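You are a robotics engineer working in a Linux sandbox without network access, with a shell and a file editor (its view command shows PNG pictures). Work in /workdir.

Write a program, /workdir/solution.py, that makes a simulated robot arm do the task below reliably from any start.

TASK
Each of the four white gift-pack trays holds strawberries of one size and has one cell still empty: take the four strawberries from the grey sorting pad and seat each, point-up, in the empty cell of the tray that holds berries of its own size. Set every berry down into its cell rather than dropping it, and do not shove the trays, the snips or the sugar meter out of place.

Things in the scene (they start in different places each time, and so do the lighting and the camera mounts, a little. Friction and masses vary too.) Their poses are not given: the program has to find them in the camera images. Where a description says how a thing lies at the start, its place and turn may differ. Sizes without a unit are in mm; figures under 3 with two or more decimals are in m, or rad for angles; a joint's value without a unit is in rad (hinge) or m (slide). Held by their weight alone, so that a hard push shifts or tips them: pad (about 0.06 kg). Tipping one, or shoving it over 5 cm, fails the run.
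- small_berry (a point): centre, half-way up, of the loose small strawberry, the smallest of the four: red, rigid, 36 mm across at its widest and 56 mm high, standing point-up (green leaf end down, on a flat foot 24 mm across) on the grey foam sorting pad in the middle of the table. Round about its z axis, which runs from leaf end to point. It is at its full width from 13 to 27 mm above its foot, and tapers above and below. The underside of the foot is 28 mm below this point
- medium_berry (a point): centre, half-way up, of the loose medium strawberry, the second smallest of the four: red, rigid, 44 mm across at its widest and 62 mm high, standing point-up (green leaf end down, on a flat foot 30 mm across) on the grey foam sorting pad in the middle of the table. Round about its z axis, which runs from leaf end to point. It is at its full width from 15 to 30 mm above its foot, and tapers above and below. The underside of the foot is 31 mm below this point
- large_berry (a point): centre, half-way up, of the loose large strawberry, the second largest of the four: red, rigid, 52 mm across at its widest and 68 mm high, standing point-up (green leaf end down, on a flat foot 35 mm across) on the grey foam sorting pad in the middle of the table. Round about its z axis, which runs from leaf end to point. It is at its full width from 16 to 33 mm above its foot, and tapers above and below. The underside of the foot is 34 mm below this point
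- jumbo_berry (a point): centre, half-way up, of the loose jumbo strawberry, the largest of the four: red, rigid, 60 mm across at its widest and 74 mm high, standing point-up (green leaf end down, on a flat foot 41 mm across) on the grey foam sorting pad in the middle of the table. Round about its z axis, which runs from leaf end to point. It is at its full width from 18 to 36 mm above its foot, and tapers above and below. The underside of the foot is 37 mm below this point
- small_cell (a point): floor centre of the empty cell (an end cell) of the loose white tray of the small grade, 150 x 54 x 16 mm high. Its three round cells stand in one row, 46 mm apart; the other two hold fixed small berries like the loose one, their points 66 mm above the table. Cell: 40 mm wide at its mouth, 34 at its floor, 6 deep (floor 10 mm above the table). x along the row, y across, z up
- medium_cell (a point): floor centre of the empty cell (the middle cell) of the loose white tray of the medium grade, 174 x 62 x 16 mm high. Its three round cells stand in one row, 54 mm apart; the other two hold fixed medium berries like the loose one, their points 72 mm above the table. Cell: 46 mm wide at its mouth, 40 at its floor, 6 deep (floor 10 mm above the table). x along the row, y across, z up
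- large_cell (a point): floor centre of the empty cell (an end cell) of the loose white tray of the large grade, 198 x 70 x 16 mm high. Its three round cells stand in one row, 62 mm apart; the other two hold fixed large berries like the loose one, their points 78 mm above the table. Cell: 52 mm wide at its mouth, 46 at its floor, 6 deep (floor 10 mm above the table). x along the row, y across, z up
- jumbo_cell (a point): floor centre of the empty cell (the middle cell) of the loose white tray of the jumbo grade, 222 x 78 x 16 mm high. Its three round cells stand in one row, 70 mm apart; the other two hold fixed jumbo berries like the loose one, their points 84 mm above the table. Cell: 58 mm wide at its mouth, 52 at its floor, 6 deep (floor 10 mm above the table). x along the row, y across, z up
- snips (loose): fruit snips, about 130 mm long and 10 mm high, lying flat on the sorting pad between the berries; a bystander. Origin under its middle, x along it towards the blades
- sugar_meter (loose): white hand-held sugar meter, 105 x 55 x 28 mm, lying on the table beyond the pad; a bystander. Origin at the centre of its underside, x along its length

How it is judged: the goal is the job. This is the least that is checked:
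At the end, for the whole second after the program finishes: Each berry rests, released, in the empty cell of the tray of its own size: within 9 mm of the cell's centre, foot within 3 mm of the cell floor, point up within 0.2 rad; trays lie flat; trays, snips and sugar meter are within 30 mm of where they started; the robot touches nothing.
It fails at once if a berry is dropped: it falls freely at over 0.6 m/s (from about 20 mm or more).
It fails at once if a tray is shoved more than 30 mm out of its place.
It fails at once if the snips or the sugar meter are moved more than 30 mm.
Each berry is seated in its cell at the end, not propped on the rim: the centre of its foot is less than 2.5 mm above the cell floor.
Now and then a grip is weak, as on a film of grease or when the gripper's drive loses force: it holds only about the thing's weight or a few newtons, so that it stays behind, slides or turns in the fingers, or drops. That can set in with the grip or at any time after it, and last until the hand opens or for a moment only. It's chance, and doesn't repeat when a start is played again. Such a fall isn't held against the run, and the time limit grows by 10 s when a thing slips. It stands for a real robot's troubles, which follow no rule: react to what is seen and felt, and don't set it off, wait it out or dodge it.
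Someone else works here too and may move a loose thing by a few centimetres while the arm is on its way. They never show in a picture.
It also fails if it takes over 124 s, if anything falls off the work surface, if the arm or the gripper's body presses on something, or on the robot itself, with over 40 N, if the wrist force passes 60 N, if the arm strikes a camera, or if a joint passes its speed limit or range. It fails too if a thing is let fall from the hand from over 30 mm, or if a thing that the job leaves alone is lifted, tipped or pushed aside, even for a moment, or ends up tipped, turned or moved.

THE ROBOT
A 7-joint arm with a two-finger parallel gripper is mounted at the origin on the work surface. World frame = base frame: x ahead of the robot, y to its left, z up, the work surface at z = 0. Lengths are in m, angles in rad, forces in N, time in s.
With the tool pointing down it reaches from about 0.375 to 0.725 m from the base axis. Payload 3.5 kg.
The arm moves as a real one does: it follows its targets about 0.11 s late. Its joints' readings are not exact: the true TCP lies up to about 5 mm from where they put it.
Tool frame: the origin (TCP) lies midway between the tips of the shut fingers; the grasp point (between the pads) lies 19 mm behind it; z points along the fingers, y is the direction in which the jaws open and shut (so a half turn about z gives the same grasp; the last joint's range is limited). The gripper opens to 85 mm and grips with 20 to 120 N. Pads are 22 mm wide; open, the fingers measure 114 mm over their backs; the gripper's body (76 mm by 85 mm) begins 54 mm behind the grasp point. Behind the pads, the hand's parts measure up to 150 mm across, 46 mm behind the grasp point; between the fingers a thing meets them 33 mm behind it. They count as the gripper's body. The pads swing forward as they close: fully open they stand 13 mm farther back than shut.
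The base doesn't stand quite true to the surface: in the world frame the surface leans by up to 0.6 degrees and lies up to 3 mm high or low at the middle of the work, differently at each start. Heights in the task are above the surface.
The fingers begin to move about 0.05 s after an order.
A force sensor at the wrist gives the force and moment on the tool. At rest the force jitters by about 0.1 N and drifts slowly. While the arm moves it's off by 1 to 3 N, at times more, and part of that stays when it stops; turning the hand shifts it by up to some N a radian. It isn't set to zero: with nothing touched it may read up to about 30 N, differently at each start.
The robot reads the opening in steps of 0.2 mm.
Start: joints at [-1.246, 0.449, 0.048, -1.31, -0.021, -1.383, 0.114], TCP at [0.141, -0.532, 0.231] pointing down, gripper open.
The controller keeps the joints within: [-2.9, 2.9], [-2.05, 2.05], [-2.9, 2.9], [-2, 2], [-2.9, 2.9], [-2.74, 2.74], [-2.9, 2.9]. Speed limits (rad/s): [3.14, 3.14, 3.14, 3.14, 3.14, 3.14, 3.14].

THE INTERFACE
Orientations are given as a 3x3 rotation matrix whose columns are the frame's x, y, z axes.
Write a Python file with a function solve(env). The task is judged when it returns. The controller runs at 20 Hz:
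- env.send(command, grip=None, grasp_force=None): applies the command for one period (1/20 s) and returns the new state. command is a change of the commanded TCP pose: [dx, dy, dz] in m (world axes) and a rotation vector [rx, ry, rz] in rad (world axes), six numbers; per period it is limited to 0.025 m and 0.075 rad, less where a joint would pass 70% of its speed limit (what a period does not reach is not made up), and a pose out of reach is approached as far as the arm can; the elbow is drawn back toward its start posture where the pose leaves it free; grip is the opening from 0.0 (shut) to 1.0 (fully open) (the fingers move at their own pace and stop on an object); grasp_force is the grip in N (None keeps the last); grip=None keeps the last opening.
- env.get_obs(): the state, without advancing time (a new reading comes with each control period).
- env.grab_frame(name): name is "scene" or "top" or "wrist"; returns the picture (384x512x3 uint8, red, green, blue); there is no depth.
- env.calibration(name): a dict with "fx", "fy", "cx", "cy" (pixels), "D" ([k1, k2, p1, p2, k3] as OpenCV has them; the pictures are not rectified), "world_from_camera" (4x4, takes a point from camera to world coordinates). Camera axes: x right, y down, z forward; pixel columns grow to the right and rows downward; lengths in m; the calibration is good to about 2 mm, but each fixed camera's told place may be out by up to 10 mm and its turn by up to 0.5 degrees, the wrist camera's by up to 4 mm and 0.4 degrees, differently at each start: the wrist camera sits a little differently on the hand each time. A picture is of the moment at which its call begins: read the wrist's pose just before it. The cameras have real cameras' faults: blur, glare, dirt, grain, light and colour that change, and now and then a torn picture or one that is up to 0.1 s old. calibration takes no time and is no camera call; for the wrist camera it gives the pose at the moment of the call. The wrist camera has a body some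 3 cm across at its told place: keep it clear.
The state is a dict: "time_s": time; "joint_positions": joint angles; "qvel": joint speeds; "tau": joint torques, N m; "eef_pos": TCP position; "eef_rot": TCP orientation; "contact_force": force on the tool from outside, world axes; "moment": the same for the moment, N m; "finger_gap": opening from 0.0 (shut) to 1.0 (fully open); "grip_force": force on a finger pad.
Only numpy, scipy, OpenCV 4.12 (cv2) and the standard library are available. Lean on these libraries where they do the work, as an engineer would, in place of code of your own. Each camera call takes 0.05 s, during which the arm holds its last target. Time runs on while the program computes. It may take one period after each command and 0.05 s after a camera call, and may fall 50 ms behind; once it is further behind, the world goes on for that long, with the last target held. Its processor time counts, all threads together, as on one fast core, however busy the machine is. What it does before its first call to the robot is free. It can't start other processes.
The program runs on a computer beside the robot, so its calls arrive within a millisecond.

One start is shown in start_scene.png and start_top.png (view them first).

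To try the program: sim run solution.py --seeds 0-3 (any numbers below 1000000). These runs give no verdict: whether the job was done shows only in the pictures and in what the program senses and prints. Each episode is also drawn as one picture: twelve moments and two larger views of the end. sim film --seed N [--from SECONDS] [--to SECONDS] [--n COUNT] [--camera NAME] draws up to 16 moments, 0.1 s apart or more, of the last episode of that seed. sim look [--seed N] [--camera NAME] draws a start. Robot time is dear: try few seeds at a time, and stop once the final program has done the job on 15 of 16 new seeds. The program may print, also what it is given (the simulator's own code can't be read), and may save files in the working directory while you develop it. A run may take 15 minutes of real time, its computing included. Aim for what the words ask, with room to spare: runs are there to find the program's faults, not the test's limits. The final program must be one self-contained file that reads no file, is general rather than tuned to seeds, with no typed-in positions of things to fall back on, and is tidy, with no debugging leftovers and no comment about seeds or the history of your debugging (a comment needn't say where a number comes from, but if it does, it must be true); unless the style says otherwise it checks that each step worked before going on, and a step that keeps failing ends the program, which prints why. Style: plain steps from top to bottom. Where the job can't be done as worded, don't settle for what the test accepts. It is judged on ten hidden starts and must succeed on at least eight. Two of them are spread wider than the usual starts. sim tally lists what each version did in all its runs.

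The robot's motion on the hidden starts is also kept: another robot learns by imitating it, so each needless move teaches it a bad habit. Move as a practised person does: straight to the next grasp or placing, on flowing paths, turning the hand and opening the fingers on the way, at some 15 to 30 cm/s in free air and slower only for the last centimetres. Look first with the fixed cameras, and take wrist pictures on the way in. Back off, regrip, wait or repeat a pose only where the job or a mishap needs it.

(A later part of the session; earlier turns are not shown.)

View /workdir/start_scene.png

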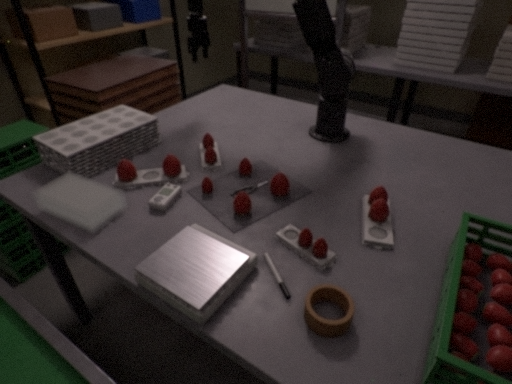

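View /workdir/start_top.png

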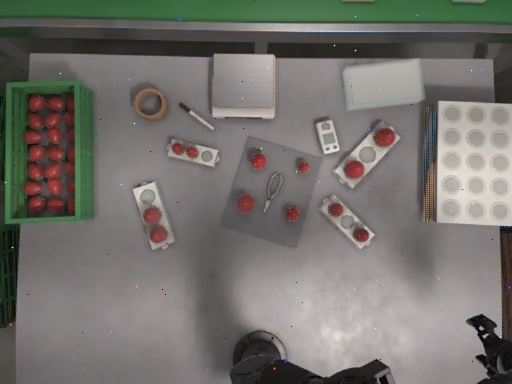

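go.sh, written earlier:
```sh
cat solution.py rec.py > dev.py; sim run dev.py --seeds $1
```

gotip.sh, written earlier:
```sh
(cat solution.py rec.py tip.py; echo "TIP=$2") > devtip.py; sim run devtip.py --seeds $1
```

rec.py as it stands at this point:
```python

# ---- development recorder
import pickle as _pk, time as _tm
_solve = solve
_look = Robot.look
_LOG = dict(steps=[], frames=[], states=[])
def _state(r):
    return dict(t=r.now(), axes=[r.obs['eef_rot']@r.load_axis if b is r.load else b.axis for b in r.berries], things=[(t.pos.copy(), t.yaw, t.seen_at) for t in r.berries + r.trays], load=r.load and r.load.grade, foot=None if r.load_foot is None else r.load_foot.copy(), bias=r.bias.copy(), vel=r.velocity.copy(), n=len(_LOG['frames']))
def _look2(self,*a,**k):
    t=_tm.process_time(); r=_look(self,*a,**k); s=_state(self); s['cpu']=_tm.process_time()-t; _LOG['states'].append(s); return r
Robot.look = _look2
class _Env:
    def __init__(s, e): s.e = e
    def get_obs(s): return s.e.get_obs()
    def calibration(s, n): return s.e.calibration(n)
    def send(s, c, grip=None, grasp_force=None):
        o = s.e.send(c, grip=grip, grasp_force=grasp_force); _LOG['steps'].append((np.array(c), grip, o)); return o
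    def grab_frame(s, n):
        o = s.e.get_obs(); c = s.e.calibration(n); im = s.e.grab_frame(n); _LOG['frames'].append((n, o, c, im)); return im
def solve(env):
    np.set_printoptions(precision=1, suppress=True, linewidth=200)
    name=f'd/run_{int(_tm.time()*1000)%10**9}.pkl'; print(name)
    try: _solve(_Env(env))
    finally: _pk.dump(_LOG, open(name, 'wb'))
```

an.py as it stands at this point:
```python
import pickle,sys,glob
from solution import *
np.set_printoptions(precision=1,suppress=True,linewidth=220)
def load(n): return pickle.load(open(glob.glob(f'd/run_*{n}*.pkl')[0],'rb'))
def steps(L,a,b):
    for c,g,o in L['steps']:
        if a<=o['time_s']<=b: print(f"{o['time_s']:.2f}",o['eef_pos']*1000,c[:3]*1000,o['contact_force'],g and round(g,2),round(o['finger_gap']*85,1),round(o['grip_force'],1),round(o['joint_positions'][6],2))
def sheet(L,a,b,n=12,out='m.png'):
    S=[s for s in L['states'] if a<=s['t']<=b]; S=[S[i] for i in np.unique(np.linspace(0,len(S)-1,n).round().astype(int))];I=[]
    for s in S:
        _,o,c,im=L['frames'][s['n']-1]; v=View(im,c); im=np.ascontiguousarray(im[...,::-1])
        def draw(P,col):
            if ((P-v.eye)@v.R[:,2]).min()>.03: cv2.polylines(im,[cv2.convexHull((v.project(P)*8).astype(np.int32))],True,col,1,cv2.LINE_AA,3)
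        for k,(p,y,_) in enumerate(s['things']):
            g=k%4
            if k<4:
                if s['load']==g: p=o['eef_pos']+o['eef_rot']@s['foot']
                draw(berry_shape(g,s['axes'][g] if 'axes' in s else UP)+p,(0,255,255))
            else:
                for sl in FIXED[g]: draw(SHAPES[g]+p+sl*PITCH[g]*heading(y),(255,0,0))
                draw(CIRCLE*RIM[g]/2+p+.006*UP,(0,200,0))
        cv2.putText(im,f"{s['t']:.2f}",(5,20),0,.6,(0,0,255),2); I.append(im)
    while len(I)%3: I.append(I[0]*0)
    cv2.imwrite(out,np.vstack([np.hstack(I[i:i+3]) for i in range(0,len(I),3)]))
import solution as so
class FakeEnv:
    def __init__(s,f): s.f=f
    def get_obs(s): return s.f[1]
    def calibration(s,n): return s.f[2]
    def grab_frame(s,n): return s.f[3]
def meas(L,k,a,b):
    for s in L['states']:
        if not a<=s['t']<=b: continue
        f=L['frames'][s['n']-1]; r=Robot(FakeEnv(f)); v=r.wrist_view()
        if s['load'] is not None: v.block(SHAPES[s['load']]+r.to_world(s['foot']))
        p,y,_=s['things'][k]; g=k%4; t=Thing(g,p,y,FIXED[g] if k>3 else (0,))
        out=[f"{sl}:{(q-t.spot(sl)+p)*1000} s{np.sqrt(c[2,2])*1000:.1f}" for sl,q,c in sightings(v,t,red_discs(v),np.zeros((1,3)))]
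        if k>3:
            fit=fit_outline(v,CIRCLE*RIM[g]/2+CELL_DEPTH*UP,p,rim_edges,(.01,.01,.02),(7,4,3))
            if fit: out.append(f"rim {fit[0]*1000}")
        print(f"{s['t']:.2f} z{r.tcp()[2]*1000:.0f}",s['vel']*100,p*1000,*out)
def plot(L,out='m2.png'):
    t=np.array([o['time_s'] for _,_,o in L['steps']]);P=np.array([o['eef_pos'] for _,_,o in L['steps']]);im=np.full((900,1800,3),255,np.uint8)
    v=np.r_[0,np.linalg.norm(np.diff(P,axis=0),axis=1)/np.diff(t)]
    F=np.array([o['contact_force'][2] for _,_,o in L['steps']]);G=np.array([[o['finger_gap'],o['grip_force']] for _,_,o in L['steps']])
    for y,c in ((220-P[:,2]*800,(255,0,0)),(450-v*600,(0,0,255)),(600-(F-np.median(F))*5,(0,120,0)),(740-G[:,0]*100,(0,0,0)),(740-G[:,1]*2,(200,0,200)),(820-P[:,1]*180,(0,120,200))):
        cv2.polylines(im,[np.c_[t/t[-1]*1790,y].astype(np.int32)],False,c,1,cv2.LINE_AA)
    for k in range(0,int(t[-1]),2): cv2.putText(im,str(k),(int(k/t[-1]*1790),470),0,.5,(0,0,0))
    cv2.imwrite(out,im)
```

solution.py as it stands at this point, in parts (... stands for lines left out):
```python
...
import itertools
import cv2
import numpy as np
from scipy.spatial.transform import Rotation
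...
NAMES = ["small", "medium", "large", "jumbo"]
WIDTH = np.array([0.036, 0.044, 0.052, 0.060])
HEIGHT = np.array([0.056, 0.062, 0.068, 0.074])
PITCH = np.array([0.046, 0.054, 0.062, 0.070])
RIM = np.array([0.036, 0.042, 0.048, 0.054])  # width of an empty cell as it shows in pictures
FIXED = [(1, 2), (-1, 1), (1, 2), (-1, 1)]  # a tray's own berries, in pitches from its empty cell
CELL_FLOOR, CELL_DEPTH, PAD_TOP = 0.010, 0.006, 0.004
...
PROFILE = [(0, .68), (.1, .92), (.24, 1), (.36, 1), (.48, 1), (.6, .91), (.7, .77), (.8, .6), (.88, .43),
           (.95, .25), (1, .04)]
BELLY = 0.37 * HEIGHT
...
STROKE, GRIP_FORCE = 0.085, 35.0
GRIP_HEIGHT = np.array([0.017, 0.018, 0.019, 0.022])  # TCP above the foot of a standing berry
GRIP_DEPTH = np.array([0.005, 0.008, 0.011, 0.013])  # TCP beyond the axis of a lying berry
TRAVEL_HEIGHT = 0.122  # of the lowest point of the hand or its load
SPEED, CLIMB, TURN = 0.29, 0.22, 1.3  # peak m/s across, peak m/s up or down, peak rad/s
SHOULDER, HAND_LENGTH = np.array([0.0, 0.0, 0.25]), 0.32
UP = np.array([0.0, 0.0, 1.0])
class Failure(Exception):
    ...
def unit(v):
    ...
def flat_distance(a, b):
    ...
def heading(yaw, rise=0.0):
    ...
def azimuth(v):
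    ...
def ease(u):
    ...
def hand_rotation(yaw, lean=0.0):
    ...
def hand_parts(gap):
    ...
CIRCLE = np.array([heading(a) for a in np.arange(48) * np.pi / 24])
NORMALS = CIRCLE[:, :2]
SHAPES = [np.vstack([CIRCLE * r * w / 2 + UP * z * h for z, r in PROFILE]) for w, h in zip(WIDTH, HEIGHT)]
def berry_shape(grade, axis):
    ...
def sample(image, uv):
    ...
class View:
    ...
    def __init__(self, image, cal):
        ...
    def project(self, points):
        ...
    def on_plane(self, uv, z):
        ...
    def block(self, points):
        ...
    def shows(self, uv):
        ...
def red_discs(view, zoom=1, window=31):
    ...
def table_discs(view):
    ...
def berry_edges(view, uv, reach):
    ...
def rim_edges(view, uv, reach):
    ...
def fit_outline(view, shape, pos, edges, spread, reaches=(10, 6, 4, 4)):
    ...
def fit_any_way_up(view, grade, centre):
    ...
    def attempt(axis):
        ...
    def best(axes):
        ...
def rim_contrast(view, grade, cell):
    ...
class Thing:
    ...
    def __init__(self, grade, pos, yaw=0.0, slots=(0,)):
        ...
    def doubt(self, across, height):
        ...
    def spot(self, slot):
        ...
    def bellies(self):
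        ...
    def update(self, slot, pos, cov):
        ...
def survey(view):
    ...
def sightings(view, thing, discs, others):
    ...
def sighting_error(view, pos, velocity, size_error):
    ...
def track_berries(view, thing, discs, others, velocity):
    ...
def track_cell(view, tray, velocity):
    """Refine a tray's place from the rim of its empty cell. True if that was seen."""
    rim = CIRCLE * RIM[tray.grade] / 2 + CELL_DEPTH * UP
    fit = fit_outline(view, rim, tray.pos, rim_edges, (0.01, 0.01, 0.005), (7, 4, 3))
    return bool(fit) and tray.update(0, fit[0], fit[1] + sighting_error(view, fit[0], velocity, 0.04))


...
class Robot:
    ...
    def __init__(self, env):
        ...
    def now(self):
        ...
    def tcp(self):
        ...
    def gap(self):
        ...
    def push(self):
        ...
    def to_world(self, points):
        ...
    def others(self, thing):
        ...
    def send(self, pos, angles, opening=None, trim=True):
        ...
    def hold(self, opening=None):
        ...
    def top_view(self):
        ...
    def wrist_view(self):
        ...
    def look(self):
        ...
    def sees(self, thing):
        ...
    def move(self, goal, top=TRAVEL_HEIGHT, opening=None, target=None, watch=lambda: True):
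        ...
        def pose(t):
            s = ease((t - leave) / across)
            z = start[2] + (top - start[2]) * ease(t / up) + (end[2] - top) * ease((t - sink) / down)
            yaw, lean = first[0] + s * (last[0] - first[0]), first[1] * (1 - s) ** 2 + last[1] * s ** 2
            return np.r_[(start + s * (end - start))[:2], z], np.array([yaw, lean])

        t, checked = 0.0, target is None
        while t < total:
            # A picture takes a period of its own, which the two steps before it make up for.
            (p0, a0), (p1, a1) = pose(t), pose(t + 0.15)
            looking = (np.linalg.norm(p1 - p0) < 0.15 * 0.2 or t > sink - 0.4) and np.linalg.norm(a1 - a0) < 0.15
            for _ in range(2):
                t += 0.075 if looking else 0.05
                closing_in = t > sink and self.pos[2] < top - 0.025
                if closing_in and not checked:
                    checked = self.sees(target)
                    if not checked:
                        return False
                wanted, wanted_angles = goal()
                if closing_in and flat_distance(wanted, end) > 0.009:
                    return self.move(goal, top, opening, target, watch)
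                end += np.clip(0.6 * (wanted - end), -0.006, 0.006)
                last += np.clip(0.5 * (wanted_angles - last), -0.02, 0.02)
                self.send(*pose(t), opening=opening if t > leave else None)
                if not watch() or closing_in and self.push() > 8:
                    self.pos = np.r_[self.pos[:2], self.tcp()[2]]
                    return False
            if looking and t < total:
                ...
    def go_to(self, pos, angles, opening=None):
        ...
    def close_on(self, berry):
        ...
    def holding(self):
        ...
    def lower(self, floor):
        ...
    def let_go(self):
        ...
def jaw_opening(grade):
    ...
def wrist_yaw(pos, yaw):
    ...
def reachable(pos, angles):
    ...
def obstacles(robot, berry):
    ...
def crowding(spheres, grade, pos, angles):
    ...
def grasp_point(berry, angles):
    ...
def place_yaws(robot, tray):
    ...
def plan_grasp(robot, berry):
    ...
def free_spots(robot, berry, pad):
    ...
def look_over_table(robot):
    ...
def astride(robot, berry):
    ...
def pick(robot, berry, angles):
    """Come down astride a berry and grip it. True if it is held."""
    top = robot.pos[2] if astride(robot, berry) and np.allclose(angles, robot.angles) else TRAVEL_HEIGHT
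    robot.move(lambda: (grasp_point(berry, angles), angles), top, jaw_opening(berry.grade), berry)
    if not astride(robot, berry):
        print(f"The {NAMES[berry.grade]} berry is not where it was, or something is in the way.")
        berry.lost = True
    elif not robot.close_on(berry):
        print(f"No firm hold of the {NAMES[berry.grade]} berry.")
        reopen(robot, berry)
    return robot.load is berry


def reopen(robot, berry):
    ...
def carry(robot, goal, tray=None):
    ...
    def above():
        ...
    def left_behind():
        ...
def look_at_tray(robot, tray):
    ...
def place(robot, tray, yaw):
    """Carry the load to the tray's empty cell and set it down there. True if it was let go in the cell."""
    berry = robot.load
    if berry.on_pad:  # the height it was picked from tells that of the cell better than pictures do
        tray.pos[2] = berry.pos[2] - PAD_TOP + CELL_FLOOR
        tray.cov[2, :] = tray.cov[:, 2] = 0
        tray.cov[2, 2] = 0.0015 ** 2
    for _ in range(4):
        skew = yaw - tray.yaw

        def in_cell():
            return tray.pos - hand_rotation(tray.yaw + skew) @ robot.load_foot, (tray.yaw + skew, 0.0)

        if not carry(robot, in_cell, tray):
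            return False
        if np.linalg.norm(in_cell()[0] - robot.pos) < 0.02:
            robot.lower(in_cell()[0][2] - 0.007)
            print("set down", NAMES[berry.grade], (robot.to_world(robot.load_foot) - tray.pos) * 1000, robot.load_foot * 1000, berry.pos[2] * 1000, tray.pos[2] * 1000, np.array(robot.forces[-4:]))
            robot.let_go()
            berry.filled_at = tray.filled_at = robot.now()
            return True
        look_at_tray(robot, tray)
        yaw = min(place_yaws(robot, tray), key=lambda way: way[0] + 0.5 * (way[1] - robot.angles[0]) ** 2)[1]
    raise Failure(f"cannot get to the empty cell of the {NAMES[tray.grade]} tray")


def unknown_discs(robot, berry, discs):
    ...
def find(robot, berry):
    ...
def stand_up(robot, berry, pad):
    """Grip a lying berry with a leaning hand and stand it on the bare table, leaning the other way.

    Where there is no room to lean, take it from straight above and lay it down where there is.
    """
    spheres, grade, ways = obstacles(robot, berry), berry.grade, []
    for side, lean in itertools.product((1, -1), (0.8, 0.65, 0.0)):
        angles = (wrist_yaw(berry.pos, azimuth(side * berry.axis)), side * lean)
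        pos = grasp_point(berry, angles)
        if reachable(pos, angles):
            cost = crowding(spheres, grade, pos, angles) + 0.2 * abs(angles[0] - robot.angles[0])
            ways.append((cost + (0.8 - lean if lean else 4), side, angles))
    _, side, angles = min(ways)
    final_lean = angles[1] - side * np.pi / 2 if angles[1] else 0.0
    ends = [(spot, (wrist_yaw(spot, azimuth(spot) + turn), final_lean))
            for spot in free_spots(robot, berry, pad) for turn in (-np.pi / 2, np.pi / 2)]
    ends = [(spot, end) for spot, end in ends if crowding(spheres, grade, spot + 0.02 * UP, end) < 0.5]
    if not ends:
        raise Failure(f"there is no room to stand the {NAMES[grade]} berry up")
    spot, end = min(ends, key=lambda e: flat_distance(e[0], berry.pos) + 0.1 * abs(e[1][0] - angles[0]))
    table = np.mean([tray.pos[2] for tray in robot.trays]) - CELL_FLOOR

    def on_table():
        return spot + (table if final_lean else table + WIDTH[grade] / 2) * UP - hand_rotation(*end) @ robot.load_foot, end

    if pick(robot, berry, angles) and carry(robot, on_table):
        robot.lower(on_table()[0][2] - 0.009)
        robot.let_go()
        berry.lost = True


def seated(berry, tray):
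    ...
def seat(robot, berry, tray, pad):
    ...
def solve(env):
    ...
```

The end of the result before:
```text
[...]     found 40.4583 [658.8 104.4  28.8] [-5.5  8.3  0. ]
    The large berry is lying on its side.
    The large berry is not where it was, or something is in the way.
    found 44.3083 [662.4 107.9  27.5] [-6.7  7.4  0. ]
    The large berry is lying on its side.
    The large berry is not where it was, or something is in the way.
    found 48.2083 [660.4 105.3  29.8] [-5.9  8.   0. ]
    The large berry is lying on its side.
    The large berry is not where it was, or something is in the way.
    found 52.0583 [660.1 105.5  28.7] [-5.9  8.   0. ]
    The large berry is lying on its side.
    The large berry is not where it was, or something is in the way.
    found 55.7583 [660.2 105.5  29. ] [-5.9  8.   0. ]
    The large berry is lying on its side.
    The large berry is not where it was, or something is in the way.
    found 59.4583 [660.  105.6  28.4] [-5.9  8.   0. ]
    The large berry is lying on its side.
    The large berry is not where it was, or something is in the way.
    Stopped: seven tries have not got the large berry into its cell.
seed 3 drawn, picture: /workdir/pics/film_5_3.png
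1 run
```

```bash
cd /workdir; rm d/run_216100377.pkl; python3 - <<'E'
s=open('rec.py').read()
s=s.replace("finally: _pk.dump(_LOG, open(name, 'wb'))","""finally:
        F=_LOG.pop('frames'); _pk.dump(_LOG, open(name, 'wb'))
        for i in range(0,len(F),60): _pk.dump(F[i:i+60], open(name+f'.{i:04d}', 'wb'))""")
open('rec.py','w').write(s)
s=open('an.py').read()
s=s.replace("def load(n): return pickle.load(open(glob.glob(f'd/run_*{n}*.pkl')[0],'rb'))","""def load(n):
    f=glob.glob(f'd/run_*{n}*.pkl')[0]; L=pickle.load(open(f,'rb'))
    if 'frames' not in L: L['frames']=sum([pickle.load(open(g,'rb')) for g in sorted(glob.glob(f+'.*'))],[])
    return L""")
open('an.py','w').write(s)
E
df -h /workdir | tail -1; sim film --seed 3 --from 6 --to 19 --n 16; sim film --seed 3 --from 39 --to 46.5 --n 16 --camera wrist
```

```text
/dev/vda        252G  2.6G   79G   4% /
picture: /workdir/pics/part_0_3.png
picture: /workdir/pics/part_1_3.png
```

View /workdir/pics/part_0_3.png

View /workdir/pics/part_1_3.png

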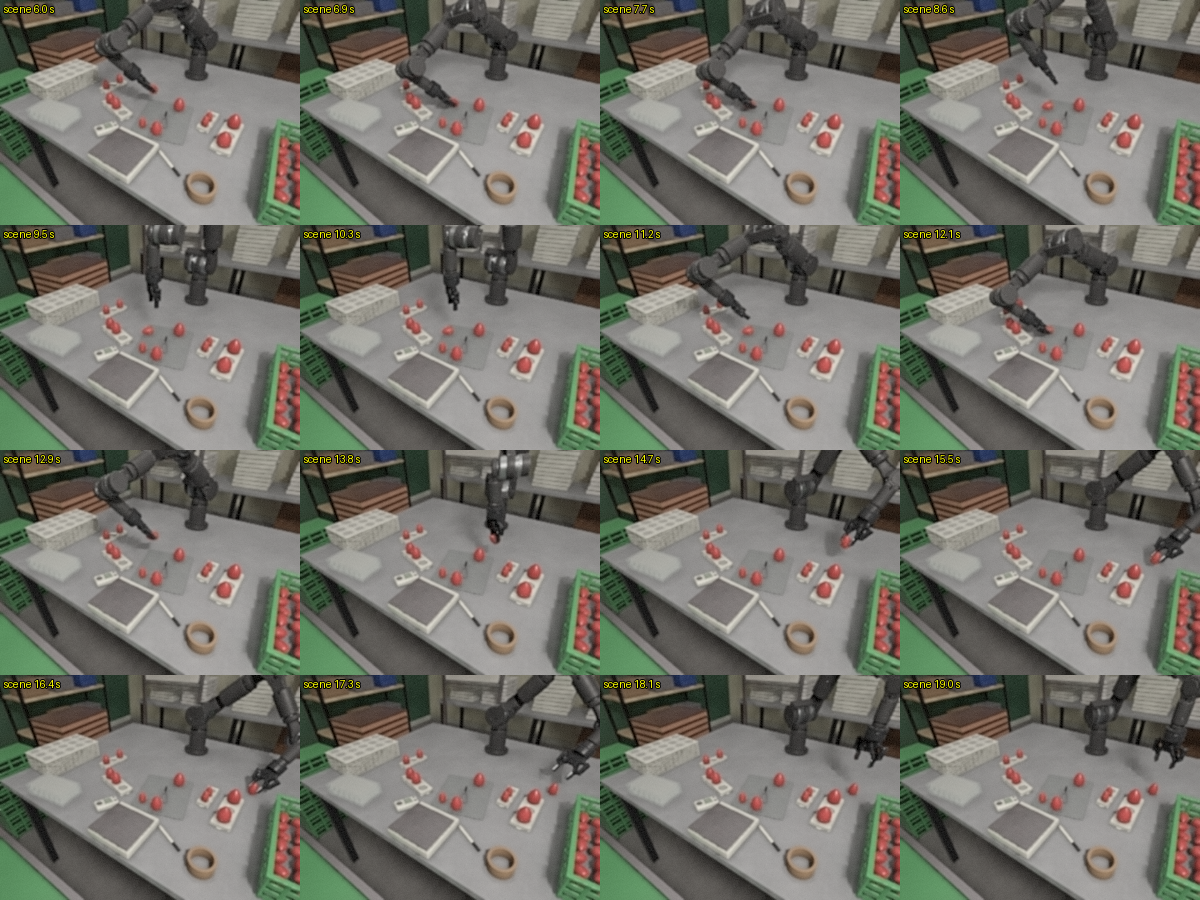

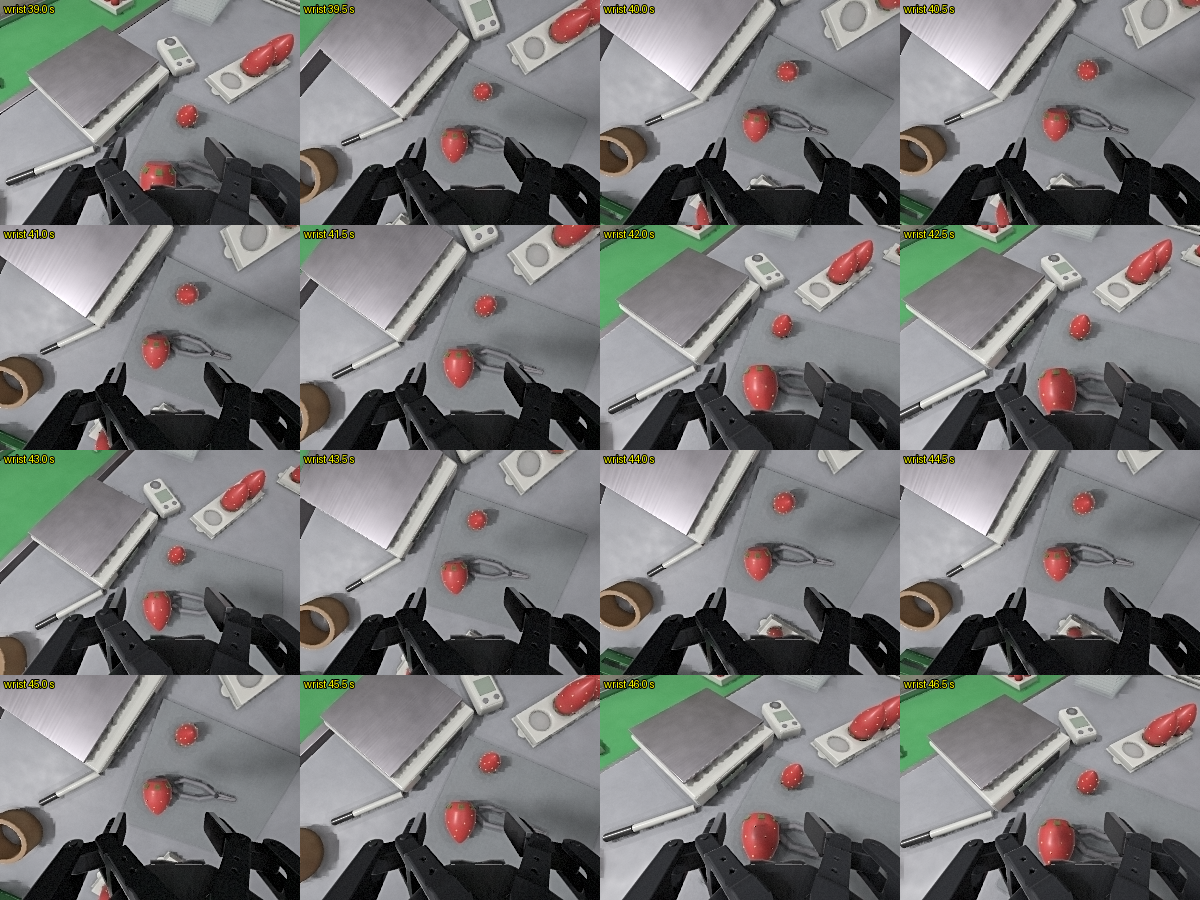

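```bash
cd /workdir; cat > ed.py <<'E'
class Ed:
    def __enter__(s): s.s=open('solution.py').read(); return s.rep
    def rep(s,a,b):
        assert s.s.count(a)==1,(s.s.count(a),a)
        s.s=s.s.replace(a,b)
    def __exit__(s,t,*a):
        if t is None: open('solution.py','w').write(s.s)
E
python3 - <<'E'
from ed import Ed
with Ed() as rep:
    rep("    robot.move(lambda: (grasp_point(berry, angles), angles), top, jaw_opening(berry.grade), berry)\n","    target = None if angles[1] else berry  # a leaning hand may hide the berry from its own camera\n    robot.move(lambda: (grasp_point(berry, angles), angles), top, jaw_opening(berry.grade), target)\n")
    rep("""                if not watch() or closing_in and self.push() > 8:
                    self.pos = np.r_[self.pos[:2], self.tcp()[2]]
                    return False
""","""                bumped = closing_in and self.push() > 8
                if bumped or not watch():
                    self.send(np.r_[self.pos[:2], self.tcp()[2] + 0.004 * bumped], self.angles, trim=False)
                    return False
""")
    rep("robot.lower(in_cell()[0][2] - 0.007)","robot.lower(in_cell()[0][2] - 0.009)")
    rep("robot.lower(on_table()[0][2] - 0.009)","robot.lower(on_table()[0][2] - 0.012)")
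E
cat >> an.py <<'E'
def summary(L):
    S=L['states'];
    for a,b in zip(S,S[1:]):
        for k in range(8):
            d=np.linalg.norm((a['things'][k][0]-b['things'][k][0])[:2])
            if d>.008 and a['things'][k][2]>0 and a['load']!=k and b['load']!=k: print(f"  jump t={b['t']:.2f} thing {k} {d*1000:.0f}mm last seen {a['things'][k][2]:.2f}",b['vel']*100)
    w=[(o['time_s'],round(o['grip_force'],1),round(o['finger_gap']*85,1)) for (_,_,p),(c,g,o) in zip(L['steps'],L['steps'][1:]) if g is None and p['grip_force']>25>o['grip_force']]
    Q=np.array([o['joint_positions'] for _,_,o in L['steps']])
    print('  weak',w,'q4',Q[:,3].min().round(2),Q[:,3].max().round(2),'q7',Q[:,6].min().round(2),Q[:,6].max().round(2),'bias',np.abs([s['bias'] for s in S]).max(0)*1000,'cpu',round(max(s['cpu'] for s in S)*1000))
if __name__=='__main__':
    for f in sorted(glob.glob('d/run_*.pkl'))[-int(sys.argv[1]):]: print(f); summary(pickle.load(open(f,'rb')))
E
sh gotip.sh 4 "(1,4,6)"; python3 an.py 1
```

```text
seed 4: ran (79.99 s, 0.29 s of it while the program computed)
  peaks (forces smoothed over 0.04 s; joint_speed as a share of its limit): {'wrist_N': 12.53, 'joint_speed': 0.66}
  printed:
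    d/run_216350641.pkl
    TIP large 4.0583 (np.float64(0.031531339503280756), (np.float64(-0.6594727346546995), 0.8))
    found 9.8083 [463.7 -20.2  34.7] [ 6.7 -7.4  0. ]
    The large berry is lying on its side.
    found 18.7083 [409.6 338.2  -1.8] [ 0.  0. 10.]
    set down large [-0.   0.6 -5.6] [-0.   1.5 17.5] -1.3875428009167103 13.056851823173902 [-1.8 -1.1 -1.   6.5]
    set down medium [ 0.2 -0.4  1.9] [-0.4  1.4 18.9] 4.393102824493582 10.47695749388285 [-2.4 -2.  -1.9  5.2]
    TIP small 32.5083 (np.float64(0.06025531685099196), (np.float64(1.0850728396195832), -0.8))
    found 38.4583 [593.9 -74.5  30.1] [-4.3 -9.   0. ]
    The small berry is lying on its side.
    found 48.3583 [410.8 334.3  -2.3] [ 0.  0. 10.]
    set down small [-0.1 -0.2 -4.6] [-0.4  1.9 16. ] -4.042811324847097 9.906936602660085 [-1.5 -1.5 -1.6  9.4]
    TIP jumbo 55.2583 (np.float64(0.06962779185574507), (np.float64(1.0686415182155895), -0.8))
    found 61.3583 [631.3  35.8  32.8] [-3.4 -9.4  0. ]
    The jumbo berry is lying on its side.
    found 71.3083 [407.1 342.3  -4.1] [ 0.  0. 10.]
    set down jumbo [ 0.9 -0.1 -3.9] [ 0.6  1.1 21.7] -4.59483208852485 10.017312620341118 [-2.8 -2.3 -1.9  4.4]
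    [array([-0.5, -1.7, -4.7]), array([-0.6, -0.6,  0.2]), array([-1.9, -0.7, -7. ]), array([ 2.2, -1.1, -4.1])]
    All four berries are seated.
seed 4 drawn, picture: /workdir/pics/film_6_4.png
1 run
d/run_216350641.pkl
  weak [(12.4583, 22.7, 50.2), (43.9083, 18.3, 34.0)] q4 -1.99 -1.06 q7 -2.62 2.48 bias [3.6 7.9 2.9] cpu 43
```

```bash
cd /workdir; python3 -c "
from an import *
L=load('216350641');steps(L,43.3,44.3);meas(L,0,47,50.5);meas(L,4,50,54);sheet(L,40,50,15);plot(L)"
```

View /workdir/m.png

```text
43.31 [489.8 141.1 133.8] [-5.  11.8  0.1] [-3.6 -0.3 -1.3] None 33.4 35.1 -1.23
43.41 [481.4 155.2 135.2] [-4.9 11.7  0. ] [-5.1 -3.5 -0.7] None 33.4 35.1 -1.17
43.46 [479.9 164.8 135.5] [-4.9 11.6 -0.2] [-2.5  1.7 -1. ] None 33.4 35.1 -1.15
43.56 [471.8 178.7 135.3] [-4.8 11.4 -0.3] [-3.8 -0.6 -2. ] None 33.4 35.1 -1.09
43.61 [469.7 187.9 135.2] [-4.7 11.3 -0.3] [-2.6  0.8 -1.7] None 33.4 35.1 -1.07
43.71 [462.7 202.4 134.4] [-4.6 11.  -0.2] [-1.7  1.9 -3.5] None 33.4 35.1 -1.02
43.76 [459.6 210.4 134.5] [-4.5 10.8 -0.1] [-1.6  0.5 -2.9] None 33.4 35.1 -1.0
43.86 [453.  224.2 133.9] [-4.4 10.5 -0.1] [-2.7 -1.3 -3.9] None 33.4 35.1 -0.95
43.91 [449.8 231.3 133.7] [-4.3 10.2  0. ] [-2.7  0.3 -3.1] None 34.0 18.3 -0.94
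44.01 [443.1 243.6 132.5] [-4.1  9.8  0.1] [-2.9  0.7 -1. ] None 34.7 1.5 -0.9
44.06 [440.  251.  132.8] [-3.9  9.4  0.3] [-2.8  1.9 -1.7] None 33.4 37.6 -0.88
44.16 [434.2 264.  132.5] [-3.7  9.   0.2] [-2.6 -0.1 -2.2] None 33.4 37.5 -0.85
44.21 [432.  269.7 133.1] [-3.5  8.6  0.3] [-4.1 -0.3 -1.9] None 33.4 37.5 -0.84
47.41 z160 [-1.2  0.7 -0.5] [405.8 340.9   5.1] 0:[411.6 333.8  -2.4] s3.9
47.56 z161 [-3.2 -1.3 -0.7] [405.8 340.9   5.1] 0:[405.7 337.8  -2.6] s4.3
47.71 z161 [ 0.4 -1.2 -0.3] [405.8 340.9   5.1] 0:[411.7 333.4  -5.2] s4.6
47.86 z160 [-1.   2.  -0.4] [405.8 340.9   5.1] 0:[411.5 333.5  -5.1] s4.7
48.01 z160 [-0.6  1.2  0. ] [405.8 340.9   5.1] 0:[411.7 333.6  -5.8] s4.7
48.51 z160 [ 0.9 -0.  -0.6] [411.6 333.9  -3.3] 0:[412.4 333.2  -6.8] s4.8
48.96 z125 [ 0.8 -1.3 -5.7] [411.4 333.4  -3.9] 0:[411.6 332.2  -6.8] s3.8
49.11 z117 [ 0.6 -0.1 -5.9] [411.4 333.1  -4.3] 0:[411.4 332.2  -6.5] s3.6
49.26 z99 [ -0.1  -0.7 -12.1] [411.3 332.9  -4.4] 0:[411.2 332.3  -5.5] s3.1
49.41 z74 [ -0.4  -0.5 -14.3] [411.1 332.9  -4.3] 0:[410.9 333.   -3.7] s2.4
49.56 z47 [ -0.2  -0.7 -13.8] [411.1 333.   -4. ] 0:[410.9 333.5  -2.4] s2.8
49.71 z26 [ -0.3  -0.9 -10.3] [411.1 333.   -4. ] 0:[411.1 333.1  -4.1] s4.7
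50.26 z12 [0.  0.1 0.2] [411.1 333.   -4. ]
50.41 z23 [-1.  -0.7 10.6] [411.1 333.   -4. ]
50.26 z12 [0.  0.1 0.2] [551.4 326.8  10.8]
50.41 z23 [-1.  -0.7 10.6] [550.9 326.6  10.6] rim [553.  325.3   5.8]
50.76 z91 [ 8.7  1.2 24.1] [550.9 326.6  10.6] 1:[570.8 321.   15.7] s5.6
51.21 z128 [26.8 -0.8 -7.9] [551.1 326.   10.5] 1:[552.8 325.    4.1] s3.6 2:[552.9 326.1   2. ] s3.4 rim [552.4 323.6   4.8]
51.36 z107 [ 11.7  -4.5 -11.2] [550.9 325.7  10.4] 1:[552.  324.5   2.5] s3.2 2:[551.2 325.9   2.5] s2.9 rim [551.8 323.4   4.4]
51.51 z83 [  2.5   1.  -12.1] [551.3 325.3  10.1] 1:[551.7 324.    1.9] s2.6 2:[551.2 325.7   2.6] s2.3 rim [551.6 323.8   5.4]
51.66 z58 [ -2.1   0.3 -13. ] [551.5 325.3   9.9] 1:[551.7 324.    2.2] s2.1 2:[551.4 325.8   4. ] s1.8 rim [551.6 324.7   9.2]
52.76 z20 [-0.3  0.1  0. ] [551.7 325.8   9.8] 1:[552.2 323.9   2.3] s1.3 2:[552.4 327.    3.1] s1.1 rim [549.1 327.4  14.9]
52.91 z33 [ 0.  -0.1 11.9] [551.8 325.9   9.8] 1:[552.3 324.    2. ] s1.5 2:[552.7 326.9   2.7] s1.3
53.26 z100 [ 3.1 -9.1 20.4] [551.9 325.8   9.6] 1:[552.2 325.5   5.4] s2.9 2:[552.2 326.3   2.5] s2.6 rim [551.3 323.6  20.2]
53.91 z123 [ 10.2 -29.7   0.6] [551.9 325.8   9.6] 1:[548.5 329.    2.1] s2.8 2:[549.7 328.    5.5] s2.9
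```

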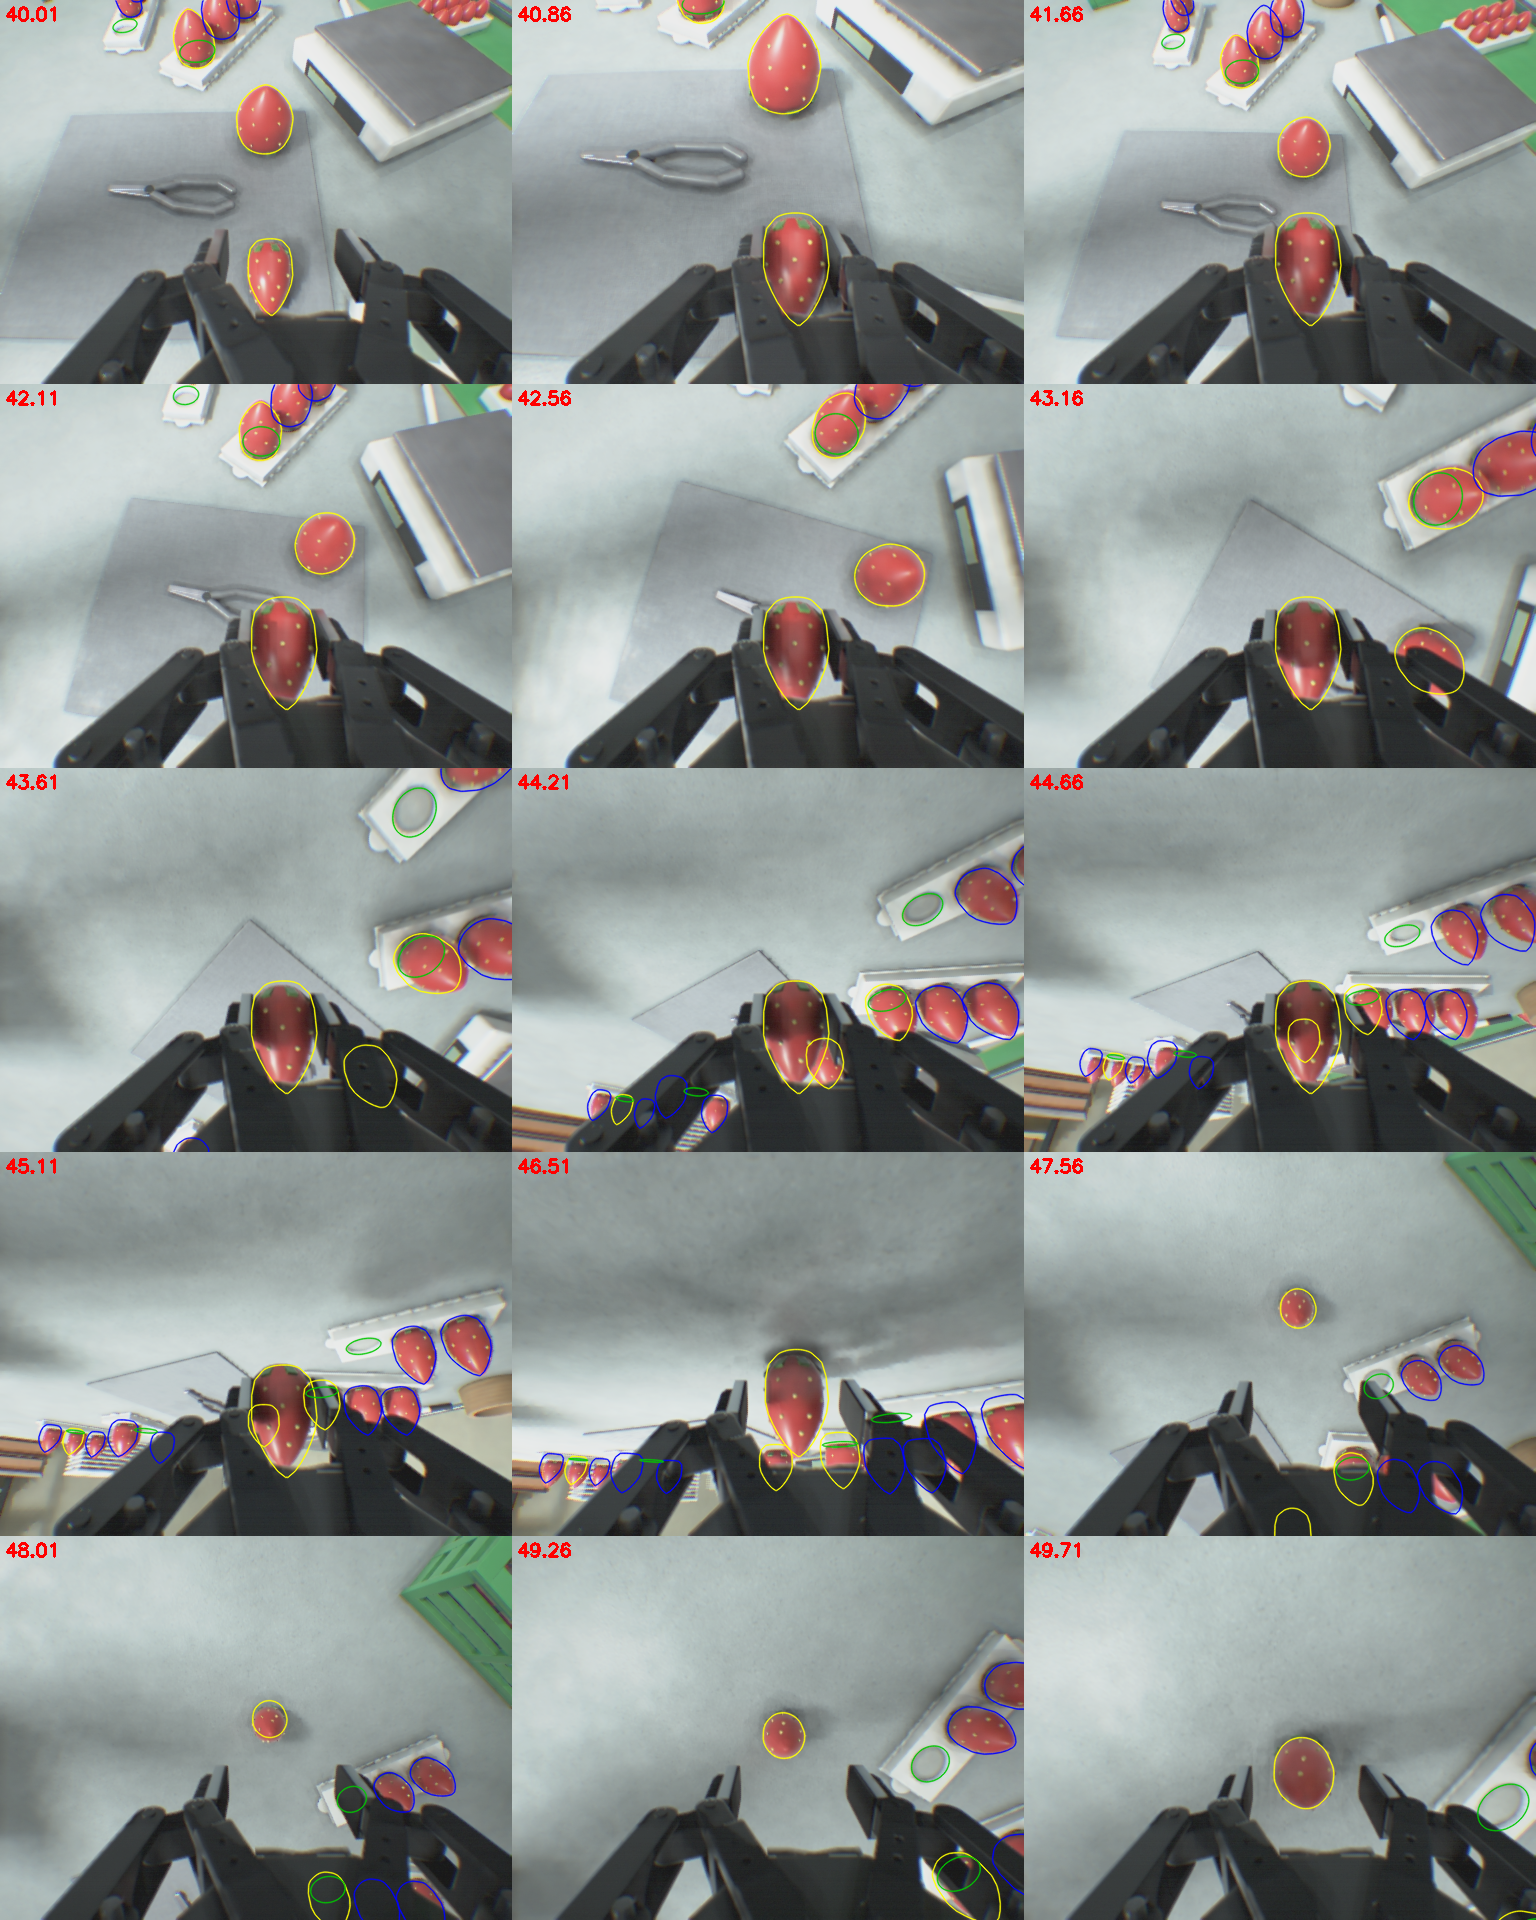

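```bash
cd /workdir; sed -i 's/sighting_error(view, fit\[0\], velocity, 0.04)/sighting_error(view, fit[0], velocity, 0.025)/' solution.py; sh go.sh 9-12; python3 an.py 4
```

```text
seed 9: stopped at 29.02 s: the force at the wrist passed 60 N (29.02 s, 0.09 s of it while the program computed)
  peaks (forces smoothed over 0.04 s; joint_speed as a share of its limit): {'wrist_N': 60.58, 'joint_speed': 0.58}
  printed:
    d/run_216773851.pkl
    set down medium [-1.4 -1.3  0.8] [-0.5  2.9 17.1] 5.354549194537207 11.74852646979544 [-3.  -3.  -3.4  3.4]
    set down jumbo [ 0.1 -0.1 -0.2] [-2.8  3.4 22.3] 3.978762726928803 9.601930506715641 [-3.8 -4.  -2.6  2. ]
    set down small [-0.8  1.   1.5] [-1.   2.7 17.5] 2.1295500480037166 8.809627356368248 [-3.3 -3.2 -3.4  7.5]
    set down large [-1.1 -1.6 -0.4] [ 2.4  2.7 18.6] 2.850188750214577 9.08097240779712 [-3.9 -3.8 -3.9  8. ]
    [array([-1.7,  0.8,  0.2]), array([-1.9, -0.9, -0.6]), array([-0.6, -2.5, -1. ]), array([ 0.2, -0.1,  0. ])]
    The jumbo berry was not seen seated in its cell.
    The grip on the jumbo berry is weak: taking it again.
seed 10: ran (25.13 s, 0.08 s of it while the program computed)
  peaks (forces smoothed over 0.04 s; joint_speed as a share of its limit): {'wrist_N': 11.19, 'joint_speed': 0.58}
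  printed:
    d/run_216773873.pkl
    set down large [-1.8 -1.1  1.5] [-1.  -2.  18.1] 5.51122713182722 9.587858638083896 [ 4.1  3.9  4.3 13.1]
    set down small [-0.4  0.1  1.9] [ 1.7 -1.5 16.3] 5.926353608568735 9.960090178834994 [3.5 4.3 4.4 9.5]
    set down jumbo [-0.  -0.2  1.5] [ 0.3 -1.5 21.5] 4.3306385415263575 9.156280947422161 [3.6 3.5 4.  9.6]
    set down medium [ 0.8 -0.5  4. ] [-1.4 -1.2 18.4] 4.637737460746238 9.243906491756208 [ 4.3  3.   2.7 14.7]
    [array([-1.4, -0.8, -0.3]), array([ 0. , -0.4,  2.9]), array([-1.8,  0.3, -2.1]), array([-1.6, -1. , -1. ])]
    All four berries are seated.
seed 11: ran (30.89 s, 0.09 s of it while the program computed)
  peaks (forces smoothed over 0.04 s; joint_speed as a share of its limit): {'wrist_N': 14.08, 'joint_speed': 0.45}
  printed:
    d/run_216773802.pkl
    Taking a closer look at the small tray.
    set down small [-0.1  0.1  1.6] [-2.1  3.  16.5] -3.5342611939261404 2.6149705977152147 [-2.1 -1.8 -2.   5.9]
    set down jumbo [-0.1  0.6  0.1] [-2.9  3.4 21.2] -1.4647394262198858 4.387502713149672 [-3.5 -3.2 -1.5  8.6]
    Taking a closer look at the large tray.
    set down large [ 0.2 -1.   4.3] [-2.   2.8 18.9] 2.6965632529139283 3.6119827882732376 [-2.  -3.5 -2.6  7.9]
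    set down medium [0.4 0.2 0.2] [-2.2  2.7 17.7] 2.108572048093063 6.451394417263721 [-3.4 -2.9 -2.8  9.1]
    [array([0. , 0.6, 0.7]), array([-0.3,  0.3, -0.3]), array([-0.3, -0.5,  3.8]), array([ 0.7,  2. , -1.3])]
    All four berries are seated.
seed 12: ran (24.6 s, 0.1 s of it while the program computed)
  peaks (forces smoothed over 0.04 s; joint_speed as a share of its limit): {'wrist_N': 11.86, 'joint_speed': 0.39}
  printed:
    d/run_216774541.pkl
    set down jumbo [-0.1  0.6  2. ] [-2.3  1.8 21.9] 3.232232464694623 9.665557109840803 [-2.1 -2.2 -0.7  6. ]
    set down large [-0.1 -0.9 -0.3] [-1.3  1.3 18.7] 7.895933883668188 10.879956343551436 [-2.  -2.1 -1.7 10.1]
    set down medium [ 0.1 -1.2  1.7] [-0.9  1.3 18.9] 7.457905568294874 12.278809417715186 [-1.8 -0.9 -1.6  5.4]
    set down small [0.2 0.6 1.9] [-0.4  1.1 16.5] 7.404266710699306 11.985769032686061 [-1.7 -1.1 -1.4  8.9]
    [array([0.5, 2.3, 0.6]), array([ 0.3, -1.4,  0.3]), array([-0.7, -1.2, -2. ]), array([-1. ,  1.5, -0. ])]
    All four berries are seated.
seed 9 drawn, picture: /workdir/pics/film_10_9.png
seed 10 drawn, picture: /workdir/pics/film_10_10.png
seed 11 drawn, picture: /workdir/pics/film_10_11.png
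seed 12 drawn, picture: /workdir/pics/film_10_12.png
4 run
d/run_216773802.pkl
  jump t=7.09 thing 4 138mm last seen 6.89 [-0.8 -0.8 -3.1]
  weak [] q4 -1.97 -0.5 q7 0.11 2.26 bias [3.1 2.9 2.3] cpu 39
d/run_216773851.pkl
  jump t=3.09 thing 1 9mm last seen 2.94 [ 7.2 11.3 -0.5]
  jump t=5.69 thing 4 15mm last seen 2.94 [ -3.8 -25.9   0.7]
  jump t=12.04 thing 2 9mm last seen 11.89 [-3.4 19.5  0.3]
  jump t=20.84 thing 2 11mm last seen 14.69 [-2.  19.1  0.1]
  weak [(28.7917, 9.1, 58.6)] q4 -1.92 -0.99 q7 -0.79 2.28 bias [1.4 2.4 1.4] cpu 40
d/run_216773873.pkl
  weak [] q4 -1.93 -1.15 q7 -1.56 0.95 bias [1.9 2.  3.7] cpu 38
d/run_216774541.pkl
  weak [] q4 -1.92 -0.94 q7 -0.06 1.1 bias [3.3 2.3 2. ] cpu 40
```

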